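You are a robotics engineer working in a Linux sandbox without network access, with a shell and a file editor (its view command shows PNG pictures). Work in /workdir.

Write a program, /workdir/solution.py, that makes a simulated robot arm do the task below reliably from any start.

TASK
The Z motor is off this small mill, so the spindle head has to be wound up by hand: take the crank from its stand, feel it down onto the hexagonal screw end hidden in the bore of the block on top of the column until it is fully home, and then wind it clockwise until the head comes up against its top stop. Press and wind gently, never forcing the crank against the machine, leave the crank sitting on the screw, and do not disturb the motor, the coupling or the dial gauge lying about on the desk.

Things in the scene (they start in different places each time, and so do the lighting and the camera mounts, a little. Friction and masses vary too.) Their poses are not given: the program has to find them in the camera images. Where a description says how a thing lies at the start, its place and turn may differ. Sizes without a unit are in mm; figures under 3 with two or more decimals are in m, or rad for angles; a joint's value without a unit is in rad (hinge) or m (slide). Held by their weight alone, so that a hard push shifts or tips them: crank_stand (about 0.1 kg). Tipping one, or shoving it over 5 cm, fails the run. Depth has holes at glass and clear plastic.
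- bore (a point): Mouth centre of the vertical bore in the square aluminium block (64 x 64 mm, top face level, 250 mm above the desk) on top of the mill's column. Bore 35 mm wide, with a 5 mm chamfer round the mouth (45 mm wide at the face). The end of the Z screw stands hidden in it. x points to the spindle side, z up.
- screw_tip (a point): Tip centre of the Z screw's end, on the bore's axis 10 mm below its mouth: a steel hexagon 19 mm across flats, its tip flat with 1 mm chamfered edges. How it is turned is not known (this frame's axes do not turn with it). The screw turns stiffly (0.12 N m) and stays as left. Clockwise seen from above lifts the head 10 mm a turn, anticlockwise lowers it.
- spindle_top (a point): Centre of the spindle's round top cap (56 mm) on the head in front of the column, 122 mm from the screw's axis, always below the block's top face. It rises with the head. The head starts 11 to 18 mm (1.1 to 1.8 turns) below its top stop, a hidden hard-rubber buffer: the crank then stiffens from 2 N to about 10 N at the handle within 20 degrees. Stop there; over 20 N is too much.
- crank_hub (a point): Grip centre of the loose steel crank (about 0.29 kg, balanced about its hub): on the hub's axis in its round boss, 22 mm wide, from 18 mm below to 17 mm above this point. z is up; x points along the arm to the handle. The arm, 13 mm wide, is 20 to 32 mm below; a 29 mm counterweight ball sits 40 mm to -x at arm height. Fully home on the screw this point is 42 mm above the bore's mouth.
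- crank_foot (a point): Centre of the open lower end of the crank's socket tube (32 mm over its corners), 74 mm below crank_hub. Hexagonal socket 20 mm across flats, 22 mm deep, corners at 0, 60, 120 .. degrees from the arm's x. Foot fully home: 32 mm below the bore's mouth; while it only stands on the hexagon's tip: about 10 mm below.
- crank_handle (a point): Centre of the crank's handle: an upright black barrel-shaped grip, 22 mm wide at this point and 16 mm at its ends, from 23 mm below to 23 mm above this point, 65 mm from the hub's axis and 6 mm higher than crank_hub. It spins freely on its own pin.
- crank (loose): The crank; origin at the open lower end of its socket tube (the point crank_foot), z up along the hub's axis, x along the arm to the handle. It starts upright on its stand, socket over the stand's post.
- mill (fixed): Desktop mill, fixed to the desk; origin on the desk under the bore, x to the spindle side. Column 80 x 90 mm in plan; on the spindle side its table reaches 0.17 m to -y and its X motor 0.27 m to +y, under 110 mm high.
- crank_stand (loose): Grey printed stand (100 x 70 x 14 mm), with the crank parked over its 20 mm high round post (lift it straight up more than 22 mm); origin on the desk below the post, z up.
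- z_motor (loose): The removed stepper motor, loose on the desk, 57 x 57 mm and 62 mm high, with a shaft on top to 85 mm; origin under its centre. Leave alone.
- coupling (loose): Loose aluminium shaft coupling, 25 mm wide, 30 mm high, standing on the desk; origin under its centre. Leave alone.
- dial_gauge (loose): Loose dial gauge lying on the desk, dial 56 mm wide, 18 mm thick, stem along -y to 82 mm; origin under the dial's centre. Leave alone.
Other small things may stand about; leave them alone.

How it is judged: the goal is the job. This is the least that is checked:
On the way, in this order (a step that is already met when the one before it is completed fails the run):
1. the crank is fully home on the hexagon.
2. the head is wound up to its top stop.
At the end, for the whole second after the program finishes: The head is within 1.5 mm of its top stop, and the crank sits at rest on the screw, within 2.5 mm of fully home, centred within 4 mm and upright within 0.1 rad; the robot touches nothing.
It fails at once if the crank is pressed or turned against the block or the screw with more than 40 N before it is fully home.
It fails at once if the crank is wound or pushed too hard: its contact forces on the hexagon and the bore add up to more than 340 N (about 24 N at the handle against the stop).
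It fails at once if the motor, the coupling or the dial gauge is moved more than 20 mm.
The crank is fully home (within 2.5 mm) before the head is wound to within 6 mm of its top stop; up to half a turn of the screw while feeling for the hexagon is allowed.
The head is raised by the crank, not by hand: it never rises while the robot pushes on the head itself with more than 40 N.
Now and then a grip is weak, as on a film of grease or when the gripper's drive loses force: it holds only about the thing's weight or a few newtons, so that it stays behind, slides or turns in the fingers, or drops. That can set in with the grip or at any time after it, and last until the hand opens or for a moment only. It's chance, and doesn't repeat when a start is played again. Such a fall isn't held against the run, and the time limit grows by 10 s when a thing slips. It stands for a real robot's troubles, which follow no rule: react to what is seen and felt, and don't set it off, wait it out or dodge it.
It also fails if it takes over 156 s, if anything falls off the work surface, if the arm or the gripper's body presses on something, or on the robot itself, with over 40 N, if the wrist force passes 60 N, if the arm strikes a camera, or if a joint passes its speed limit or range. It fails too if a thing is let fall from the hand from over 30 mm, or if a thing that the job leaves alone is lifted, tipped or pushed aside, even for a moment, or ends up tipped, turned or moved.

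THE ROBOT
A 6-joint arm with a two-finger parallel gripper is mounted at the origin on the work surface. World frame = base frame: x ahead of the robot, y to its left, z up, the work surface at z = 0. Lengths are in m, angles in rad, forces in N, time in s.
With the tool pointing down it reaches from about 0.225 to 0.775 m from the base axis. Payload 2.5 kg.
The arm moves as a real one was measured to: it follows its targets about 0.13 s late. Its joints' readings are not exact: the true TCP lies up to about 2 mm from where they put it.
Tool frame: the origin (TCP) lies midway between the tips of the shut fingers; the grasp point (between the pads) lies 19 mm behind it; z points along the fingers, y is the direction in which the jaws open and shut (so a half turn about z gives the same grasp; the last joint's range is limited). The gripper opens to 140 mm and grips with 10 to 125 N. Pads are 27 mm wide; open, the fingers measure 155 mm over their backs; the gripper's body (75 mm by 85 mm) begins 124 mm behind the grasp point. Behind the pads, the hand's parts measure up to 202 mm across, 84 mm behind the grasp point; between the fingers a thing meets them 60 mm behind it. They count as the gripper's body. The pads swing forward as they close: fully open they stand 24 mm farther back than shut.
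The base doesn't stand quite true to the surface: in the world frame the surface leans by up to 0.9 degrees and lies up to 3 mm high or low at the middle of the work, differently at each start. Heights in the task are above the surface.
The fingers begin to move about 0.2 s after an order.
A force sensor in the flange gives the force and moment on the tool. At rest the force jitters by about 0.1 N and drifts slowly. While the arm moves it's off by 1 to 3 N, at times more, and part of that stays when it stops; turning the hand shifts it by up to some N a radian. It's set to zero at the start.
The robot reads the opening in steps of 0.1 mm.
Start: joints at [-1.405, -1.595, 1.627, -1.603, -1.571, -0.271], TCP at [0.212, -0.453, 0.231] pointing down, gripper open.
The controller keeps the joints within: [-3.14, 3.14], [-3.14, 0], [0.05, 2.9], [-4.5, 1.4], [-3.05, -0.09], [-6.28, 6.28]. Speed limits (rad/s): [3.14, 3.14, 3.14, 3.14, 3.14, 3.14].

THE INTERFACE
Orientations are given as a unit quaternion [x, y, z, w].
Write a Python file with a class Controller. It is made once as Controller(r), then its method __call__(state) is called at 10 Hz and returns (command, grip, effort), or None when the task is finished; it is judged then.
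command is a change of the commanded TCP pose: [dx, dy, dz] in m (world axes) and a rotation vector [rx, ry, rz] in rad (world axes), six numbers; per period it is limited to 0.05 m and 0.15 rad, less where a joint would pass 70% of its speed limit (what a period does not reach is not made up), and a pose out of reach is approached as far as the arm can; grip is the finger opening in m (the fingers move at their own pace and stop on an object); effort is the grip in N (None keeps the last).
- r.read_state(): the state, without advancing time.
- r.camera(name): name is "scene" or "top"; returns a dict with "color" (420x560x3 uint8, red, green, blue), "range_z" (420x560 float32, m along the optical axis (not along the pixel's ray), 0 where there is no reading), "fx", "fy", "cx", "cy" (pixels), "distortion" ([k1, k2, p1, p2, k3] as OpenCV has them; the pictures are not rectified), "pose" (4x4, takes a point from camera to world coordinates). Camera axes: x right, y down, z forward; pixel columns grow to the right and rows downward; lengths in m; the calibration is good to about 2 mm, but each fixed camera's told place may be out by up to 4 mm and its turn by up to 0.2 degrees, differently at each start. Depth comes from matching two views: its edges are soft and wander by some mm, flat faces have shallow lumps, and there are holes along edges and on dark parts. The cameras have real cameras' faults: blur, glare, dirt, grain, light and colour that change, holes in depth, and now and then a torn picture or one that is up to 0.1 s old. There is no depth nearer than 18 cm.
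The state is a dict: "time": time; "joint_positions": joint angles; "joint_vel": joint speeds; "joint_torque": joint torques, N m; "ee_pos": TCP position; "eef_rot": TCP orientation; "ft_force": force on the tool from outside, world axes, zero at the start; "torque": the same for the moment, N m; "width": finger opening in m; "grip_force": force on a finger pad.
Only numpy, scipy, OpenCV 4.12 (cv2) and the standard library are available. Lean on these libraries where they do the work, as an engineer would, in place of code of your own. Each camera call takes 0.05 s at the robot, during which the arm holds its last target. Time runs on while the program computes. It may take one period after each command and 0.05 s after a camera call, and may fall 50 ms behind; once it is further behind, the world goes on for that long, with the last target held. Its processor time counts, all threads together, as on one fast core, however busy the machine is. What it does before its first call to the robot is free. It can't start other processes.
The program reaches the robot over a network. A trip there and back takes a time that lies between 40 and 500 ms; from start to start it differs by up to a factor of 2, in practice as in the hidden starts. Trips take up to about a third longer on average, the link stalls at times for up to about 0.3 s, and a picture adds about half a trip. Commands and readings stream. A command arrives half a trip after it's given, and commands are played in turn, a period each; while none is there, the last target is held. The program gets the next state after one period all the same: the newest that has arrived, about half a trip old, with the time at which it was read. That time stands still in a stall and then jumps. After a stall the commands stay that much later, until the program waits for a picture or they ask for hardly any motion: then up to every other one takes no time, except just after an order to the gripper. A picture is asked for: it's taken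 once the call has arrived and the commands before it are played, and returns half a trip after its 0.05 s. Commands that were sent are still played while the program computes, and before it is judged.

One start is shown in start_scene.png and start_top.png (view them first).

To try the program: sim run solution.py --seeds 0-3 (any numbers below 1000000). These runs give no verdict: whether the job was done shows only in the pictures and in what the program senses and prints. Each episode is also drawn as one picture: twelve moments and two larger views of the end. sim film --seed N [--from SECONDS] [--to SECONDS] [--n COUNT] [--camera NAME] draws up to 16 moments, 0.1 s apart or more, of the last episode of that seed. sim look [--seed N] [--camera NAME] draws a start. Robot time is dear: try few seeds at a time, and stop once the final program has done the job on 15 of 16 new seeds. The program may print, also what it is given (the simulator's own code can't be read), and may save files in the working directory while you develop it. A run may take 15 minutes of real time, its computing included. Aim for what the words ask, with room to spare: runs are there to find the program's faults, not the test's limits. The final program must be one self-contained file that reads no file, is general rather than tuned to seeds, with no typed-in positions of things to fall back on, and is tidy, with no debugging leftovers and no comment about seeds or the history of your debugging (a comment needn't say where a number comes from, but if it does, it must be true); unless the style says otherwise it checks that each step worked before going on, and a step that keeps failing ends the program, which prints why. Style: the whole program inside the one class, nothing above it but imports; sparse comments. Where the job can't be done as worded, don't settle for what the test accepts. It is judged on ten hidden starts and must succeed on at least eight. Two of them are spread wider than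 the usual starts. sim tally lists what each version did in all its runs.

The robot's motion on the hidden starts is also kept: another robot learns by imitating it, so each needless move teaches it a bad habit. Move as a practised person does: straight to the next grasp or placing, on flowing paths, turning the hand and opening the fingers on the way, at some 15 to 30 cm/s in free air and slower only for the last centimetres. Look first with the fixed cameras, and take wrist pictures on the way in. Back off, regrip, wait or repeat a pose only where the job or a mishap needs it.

View /workdir/start_scene.png

View /workdir/start_top.png

```bash
cd /workdir; ls -la; sim --help; sim run --help; sim film --help; sim look --help; nproc; python3 -c "import scipy,cv2,numpy;print(scipy.__version__,numpy.__version__)"; python3 -c "import matplotlib"
```

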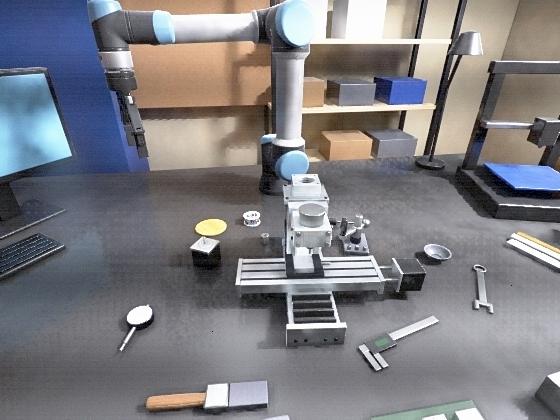

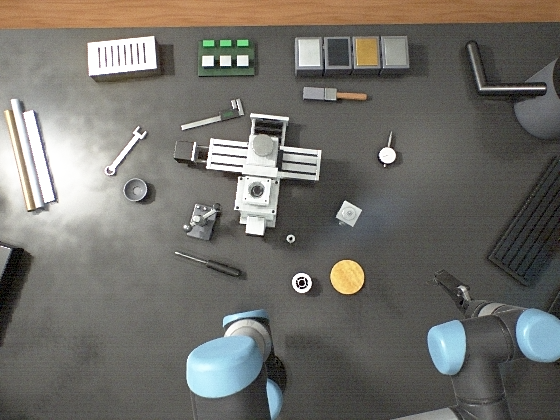

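```text
total 792
drwxr-xr-x  3 agent agent   4096 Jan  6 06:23 .
drwxr-xr-x 23 root  root    4096 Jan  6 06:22 ..
drwxr-xr-x  2 agent agent   4096 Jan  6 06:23 pics
-rw-r--r--  1 agent agent 376124 Jan  1  1970 start_scene.png
-rw-r--r--  1 agent agent 421334 Jan  1  1970 start_top.png
usage: sim [-h] {run,look,film,tally} ...

positional arguments:
  {run,look,film,tally}

options:
  -h, --help            show this help message and exit
usage: sim run [-h] [--seeds SEEDS] [--film] program

positional arguments:
  program

options:
  -h, --help     show this help message and exit
  --seeds SEEDS
  --film
usage: sim film [-h] [--seed SEED] [--from START] [--to STOP] [--n N]
                [--camera CAMERA]

options:
  -h, --help       show this help message and exit
  --seed SEED
  --from START
  --to STOP
  --n N
  --camera CAMERA
usage: sim look [-h] [--seed SEED] [--camera CAMERA]

options:
  -h, --help       show this help message and exit
  --seed SEED
  --camera CAMERA
4
1.16.1 2.3.5
Traceback (most recent call last):
  File "<string>", line 1, in <module>
    import matplotlib
ModuleNotFoundError: No module named 'matplotlib'
```

```bash
cd /workdir; mkdir -p data; cat > grab.py <<'E'
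import numpy as np, pickle, time, os
class Controller:
    def __init__(s, r):
        s.r=r
    def __call__(s, st):
        out={'st':st,'top':[],'scene':[]}
        for i in range(3):
            for n in ('top','scene'):
                out[n].append(s.r.camera(n)); print(n,s.r.read_state()['time'])
        k=len(os.listdir('/workdir/data'))
        pickle.dump(out,open('/workdir/data/g%02d_%d.pkl'%(k,os.getpid()),'wb'))
        print(st)
        return None
E
sim run grab.py --seeds 0-5; ls data pics; sim look --seed 1
```

```text
seed 0: ran (4.61 s)
  peaks (forces smoothed over 0.04 s; joint_speed as a share of its limit): {'wrist_N': 0.02, 'joint_speed': 0.0}
  printed:
    top 0.375
    scene 0.8833
    top 1.45
    scene 2.0417
    top 2.5583
    scene 3.1
    {'time': 0.0, 'joint_positions': array([-1.405308, -1.5945  ,  1.627212, -1.6035  , -1.5708  , -0.27132 ]), 'joint_vel': array([ 3.68624659e-04, -2.85035262e-04, -2.25567229e-03, -4.02396787e-05,
           -1.49692626e-03,  7.20459462e-05]), 'joint_torque': array([-1.32722231e-01, -2.22461152e+01, -2.37169801e+01, -2.67291061e+00,
           -7.25424921e-03,  1.06134584e-02]), 'ee_pos': array([ 0.21152278, -0.45305899,  0.23119296]), 'eef_rot': array([ 8.43519303e-01, -5.37098860e-01, -4.14968079e-06, -1.86738763e-06]), 'ft_force': array([0., 0., 0.]), 'torque': array([-3.89479293e-05, -5.48009808e-04,  3.31496832e-04]), 'grip_force': 0.0, 'width': 0.14006}
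seed 1: ran (6.22 s)
  peaks (forces smoothed over 0.04 s; joint_speed as a share of its limit): {'wrist_N': 0.03, 'joint_speed': 0.0}
  printed:
    top 0.55
    scene 1.325
    top 2.1833
    scene 3.025
    top 3.8083
    scene 4.6833
    {'time': 0.0, 'joint_positions': array([-1.405296, -1.5945  ,  1.6272  , -1.603512, -1.5708  , -0.271296]), 'joint_vel': array([-0.00051771,  0.00029068, -0.00100941, -0.00016488,  0.00122631,
            0.00069229]), 'joint_torque': array([  0.29386271, -22.58404758, -23.68465789,  -2.6552675 ,
             0.04775329,   0.02481698]), 'ee_pos': array([ 0.2115296 , -0.45306474,  0.23120006]), 'eef_rot': array([ 8.43516080e-01, -5.37103921e-01,  3.87505433e-06,  7.05474326e-06]), 'ft_force': array([0., 0., 0.]), 'torque': array([0.00635175, 0.00423425, 0.00239341]), 'grip_force': 0.0, 'width': 0.14006}
seed 2: ran (6.02 s)
  peaks (forces smoothed over 0.04 s; joint_speed as a share of its limit): {'wrist_N': 0.02, 'joint_speed': 0.0}
  printed:
    top 0.5417
    scene 1.3333
    top 2.0917
    scene 2.9167
    top 3.6917
    scene 4.475
    {'time': 0.0, 'joint_positions': array([-1.405284, -1.5945  ,  1.627212, -1.6035  , -1.570812, -0.271284]), 'joint_vel': array([-0.00064955, -0.00072298,  0.00083351,  0.00051298,  0.00027626,
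           -0.00069316]), 'joint_torque': array([-2.31797163e-01, -2.22368446e+01, -2.37213498e+01, -2.67631477e+00,
           -1.09620338e-02, -1.91301019e-02]), 'ee_pos': array([ 0.21152958, -0.45305459,  0.23119296]), 'eef_rot': array([ 8.43516080e-01, -5.37103921e-01, -8.61071676e-06,  2.14517476e-06]), 'ft_force': array([0., 0., 0.]), 'torque': array([-9.75064967e-05,  9.22769820e-04,  6.95854679e-04]), 'grip_force': 0.0, 'width': 0.14006}
seed 3: ran (6.17 s)
  peaks (forces smoothed over 0.04 s; joint_speed as a share of its limit): {'wrist_N': 0.03, 'joint_speed': 0.0}
  printed:
    top 0.55
    scene 1.3333
    top 2.1083
    scene 2.9333
    top 3.7667
    scene 4.5917
    {'time': 0.0, 'joint_positions': array([-1.405296, -1.5945  ,  1.6272  , -1.6035  , -1.570788, -0.271296]), 'joint_vel': array([-5.61266866e-04,  7.23362389e-04,  3.71472863e-04,  6.74061951e-05,
           -9.95937108e-05, -7.71936917e-04]), 'joint_torque': array([-3.71528855e-01, -2.26203999e+01, -2.37054583e+01, -2.63091185e+00,
           -1.94112829e-02, -3.84301081e-03]), 'ee_pos': array([ 0.21153299, -0.45305999,  0.23119886]), 'eef_rot': array([ 8.43516080e-01, -5.37103921e-01,  4.32369806e-06, -1.41866921e-06]), 'ft_force': array([0., 0., 0.]), 'torque': array([-0.00500038,  0.0007832 ,  0.00381191]), 'grip_force': 0.0, 'width': 0.14006}
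seed 4: ran (4.74 s)
  peaks (forces smoothed over 0.04 s; joint_speed as a share of its limit): {'wrist_N': 0.02, 'joint_speed': 0.0}
  printed:
    top 0.4
    scene 0.975
    top 1.5667
    scene 2.1333
    top 2.6917
    scene 3.2833
    {'time': 0.0, 'joint_positions': array([-1.405296, -1.5945  ,  1.6272  , -1.603488, -1.5708  , -0.271296]), 'joint_vel': array([ 0.00021132,  0.00019888, -0.00049378, -0.00103805, -0.0006952 ,
            0.00050212]), 'joint_torque': array([ 2.49942452e-01, -2.27312633e+01, -2.36996479e+01, -2.64474155e+00,
           -8.93378362e-03, -1.45393856e-02]), 'ee_pos': array([ 0.21152824, -0.4530566 ,  0.23119766]), 'eef_rot': array([ 8.43516080e-01, -5.37103921e-01, -4.14971440e-06, -1.86731294e-06]), 'ft_force': array([0., 0., 0.]), 'torque': array([ 0.00088703, -0.00165904,  0.00776348]), 'grip_force': 0.0, 'width': 0.14006}
seed 5: ran (5.59 s)
  peaks (forces smoothed over 0.04 s; joint_speed as a share of its limit): {'wrist_N': 0.04, 'joint_speed': 0.0}
  printed:
    top 0.4667
    scene 1.15
    top 1.8667
    scene 2.5667
    top 3.3083
    scene 4.075
    {'time': 0.0, 'joint_positions': array([-1.405296, -1.5945  ,  1.6272  , -1.603512, -1.570788, -0.271308]), 'joint_vel': array([ 0.00012132,  0.00112641, -0.00039525, -0.00137285,  0.00022031,
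           -0.00027106]), 'joint_torque': array([-2.25099428e-01, -2.21795826e+01, -2.37617951e+01, -2.65936811e+00,
           -3.70742601e-02,  1.23884491e-02]), 'ee_pos': array([ 0.21153367, -0.45306406,  0.23120006]), 'eef_rot': array([ 8.43519303e-01, -5.37098860e-01,  8.33606417e-06,  3.04240890e-06]), 'ft_force': array([0., 0., 0.]), 'torque': array([-0.0074715 , -0.00262781, -0.00063742]), 'grip_force': 0.0, 'width': 0.14006}
6 run
data:
g00_892.pkl
g01_895.pkl
g02_894.pkl
g03_893.pkl
g04_2109.pkl
g05_2112.pkl

pics:
picture: /workdir/pics/look_1.png
```

```bash
cd /workdir; cat > v.py <<'E'
import pickle,glob,numpy as np,cv2
np.set_printoptions(precision=4,suppress=True)
fs=sorted(glob.glob('data/g*.pkl'))
rows=[]
for f in fs:
    d=pickle.load(open(f,'rb'))
    for n in ('top','scene'):
        c=d[n][0]; print(f,n,c['fx'],c['fy'],c['cx'],c['cy'],c['distortion'],c['pose'][:3,3],c['pose'][:3,2])
    rows.append(np.hstack([d['top'][0]['color'],d['scene'][0]['color']])[...,::-1])
cv2.imwrite('pics/a.png',np.vstack(rows[:3]));cv2.imwrite('pics/b.png',np.vstack(rows[3:]))
E
python3 v.py
```

View /workdir/pics/a.png

View /workdir/pics/b.png

```text
data/g00_892.pkl top 425.91499999999996 425.91499999999996 276.805 189.98749999999998 [0. 0. 0. 0. 0.] [ 0.3052 -0.076   1.2828] [ 0.1952  0.0052 -0.9808]
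data/g00_892.pkl scene 305.08333333333337 305.08333333333337 279.7916666666667 209.79166666666666 [0. 0. 0. 0. 0.] [ 1.1372 -0.1586  0.5529] [-0.8335  0.1385 -0.5348]
data/g01_895.pkl top 425.91499999999996 425.91499999999996 276.805 189.98749999999998 [0. 0. 0. 0. 0.] [ 0.2961 -0.0511  1.3048] [ 0.2005 -0.0149 -0.9796]
data/g01_895.pkl scene 305.08333333333337 305.08333333333337 279.7916666666667 209.79166666666666 [0. 0. 0. 0. 0.] [ 1.1555 -0.1551  0.539 ] [-0.8426  0.1127 -0.5266]
data/g02_894.pkl top 425.91499999999996 425.91499999999996 276.805 189.98749999999998 [0. 0. 0. 0. 0.] [ 0.2934 -0.0601  1.3016] [ 0.1836  0.0155 -0.9829]
data/g02_894.pkl scene 305.08333333333337 305.08333333333337 279.7916666666667 209.79166666666666 [0. 0. 0. 0. 0.] [ 1.1475 -0.1677  0.5466] [-0.8316  0.1346 -0.5388]
data/g03_893.pkl top 425.91499999999996 425.91499999999996 276.805 189.98749999999998 [0. 0. 0. 0. 0.] [ 0.3061 -0.0544  1.3054] [ 0.1911 -0.0014 -0.9816]
data/g03_893.pkl scene 305.08333333333337 305.08333333333337 279.7916666666667 209.79166666666666 [0. 0. 0. 0. 0.] [ 1.1453 -0.1756  0.507 ] [-0.8545  0.1786 -0.4877]
data/g04_2109.pkl top 425.91499999999996 425.91499999999996 276.805 189.98749999999998 [0. 0. 0. 0. 0.] [ 0.302  -0.0648  1.3121] [ 0.1957  0.0127 -0.9806]
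data/g04_2109.pkl scene 305.08333333333337 305.08333333333337 279.7916666666667 209.79166666666666 [0. 0. 0. 0. 0.] [ 1.1581 -0.1382  0.5356] [-0.8604  0.1333 -0.4919]
data/g05_2112.pkl top 425.91499999999996 425.91499999999996 276.805 189.98749999999998 [0. 0. 0. 0. 0.] [ 0.2991 -0.0596  1.2934] [ 0.1907 -0.0063 -0.9816]
data/g05_2112.pkl scene 305.08333333333337 305.08333333333337 279.7916666666667 209.79166666666666 [0. 0. 0. 0. 0.] [ 1.1425 -0.1744  0.5354] [-0.8429  0.1559 -0.515 ]
```

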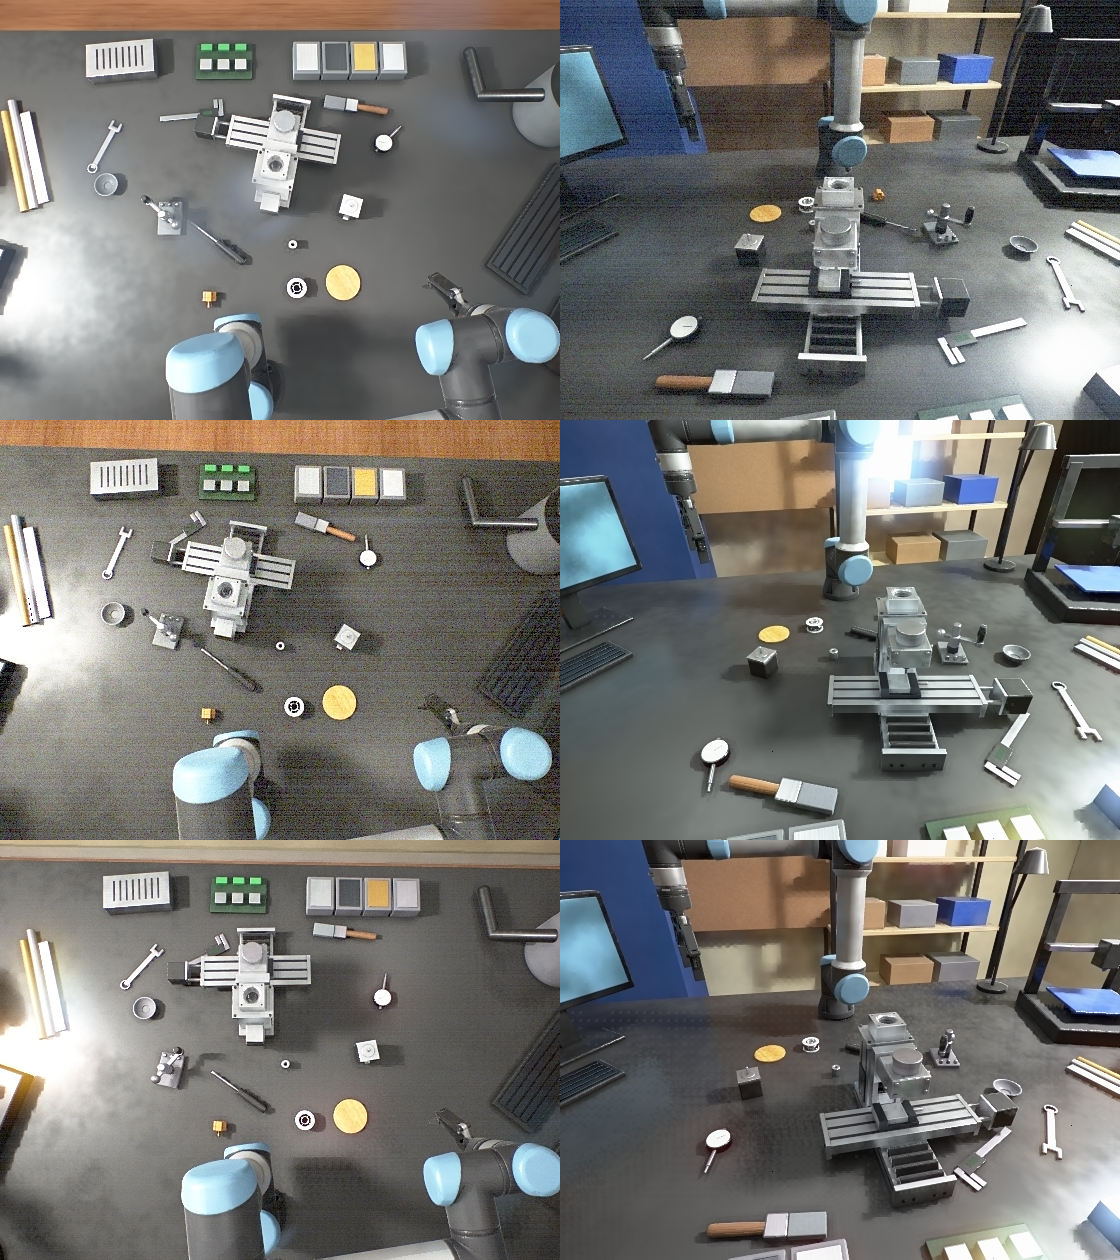

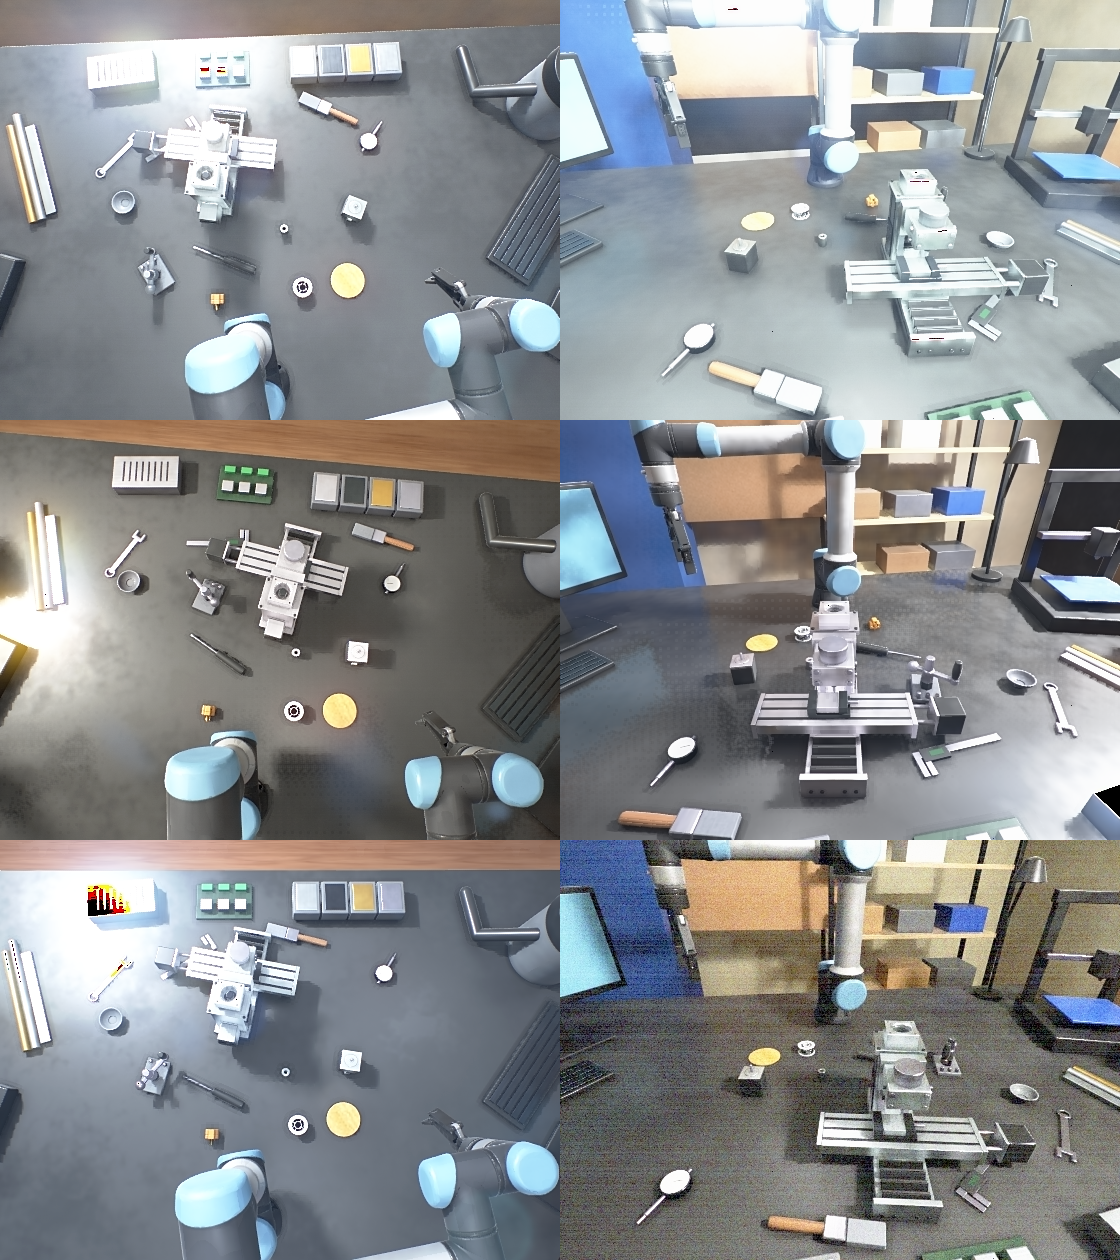

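```bash
cd /workdir; cat > v2.py <<'E'
import pickle,glob,numpy as np,cv2
np.set_printoptions(precision=4,suppress=True)
def cloud(c):
    z=c['range_z']; v,u=np.indices(z.shape)
    p=np.stack([(u-c['cx'])/c['fx']*z,(v-c['cy'])/c['fy']*z,z],-1)
    return p@c['pose'][:3,:3].T+c['pose'][:3,3], z>0
fs=sorted(glob.glob('data/g*.pkl'))
cr=[(165,213),(165,208),(170,228),(155,270),(207,173),(153,233)]
sc=[(385,222),(395,220),(387,210),(350,210),(370,260),(388,215)]
bo=[(275,163),(225,170),(252,157),(204,175),(283,170),(230,155)]
bs=[(278,190),(342,178),(326,185),(358,180),(275,192),(340,192)]
def tile(c,uv,lo,hi,R=28,S=5):
    P,ok=cloud(c);u,v=uv
    a=c['color'][v-R:v+R,u-R:u+R,::-1]
    h=cv2.applyColorMap(np.clip((P[...,2]-lo)/(hi-lo)*255,0,255).astype(np.uint8),cv2.COLORMAP_TURBO);h[~ok]=0
    return [cv2.resize(a,None,fx=S,fy=S,interpolation=cv2.INTER_CUBIC),cv2.resize(h[v-R:v+R,u-R:u+R],None,fx=S,fy=S,interpolation=0)]
if __name__=='__main__':
  A=[];B=[]
  for i,f in enumerate(fs):
    d=pickle.load(open(f,'rb'))
    A.append(np.vstack(tile(d['top'][0],cr[i],-.01,.13)+tile(d['top'][1],cr[i],-.01,.13)[1:]+tile(d['scene'][0],sc[i],-.01,.13)))
    B.append(np.vstack(tile(d['top'][0],bo[i],.2,.27)+tile(d['top'][1],bo[i],.2,.27)[1:]+tile(d['scene'][0],bs[i],.2,.27)))
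  cv2.imwrite('pics/a.png',np.hstack(A));cv2.imwrite('pics/b.png',np.hstack(B))
E
python3 v2.py
```

View /workdir/pics/a.png

View /workdir/pics/b.png

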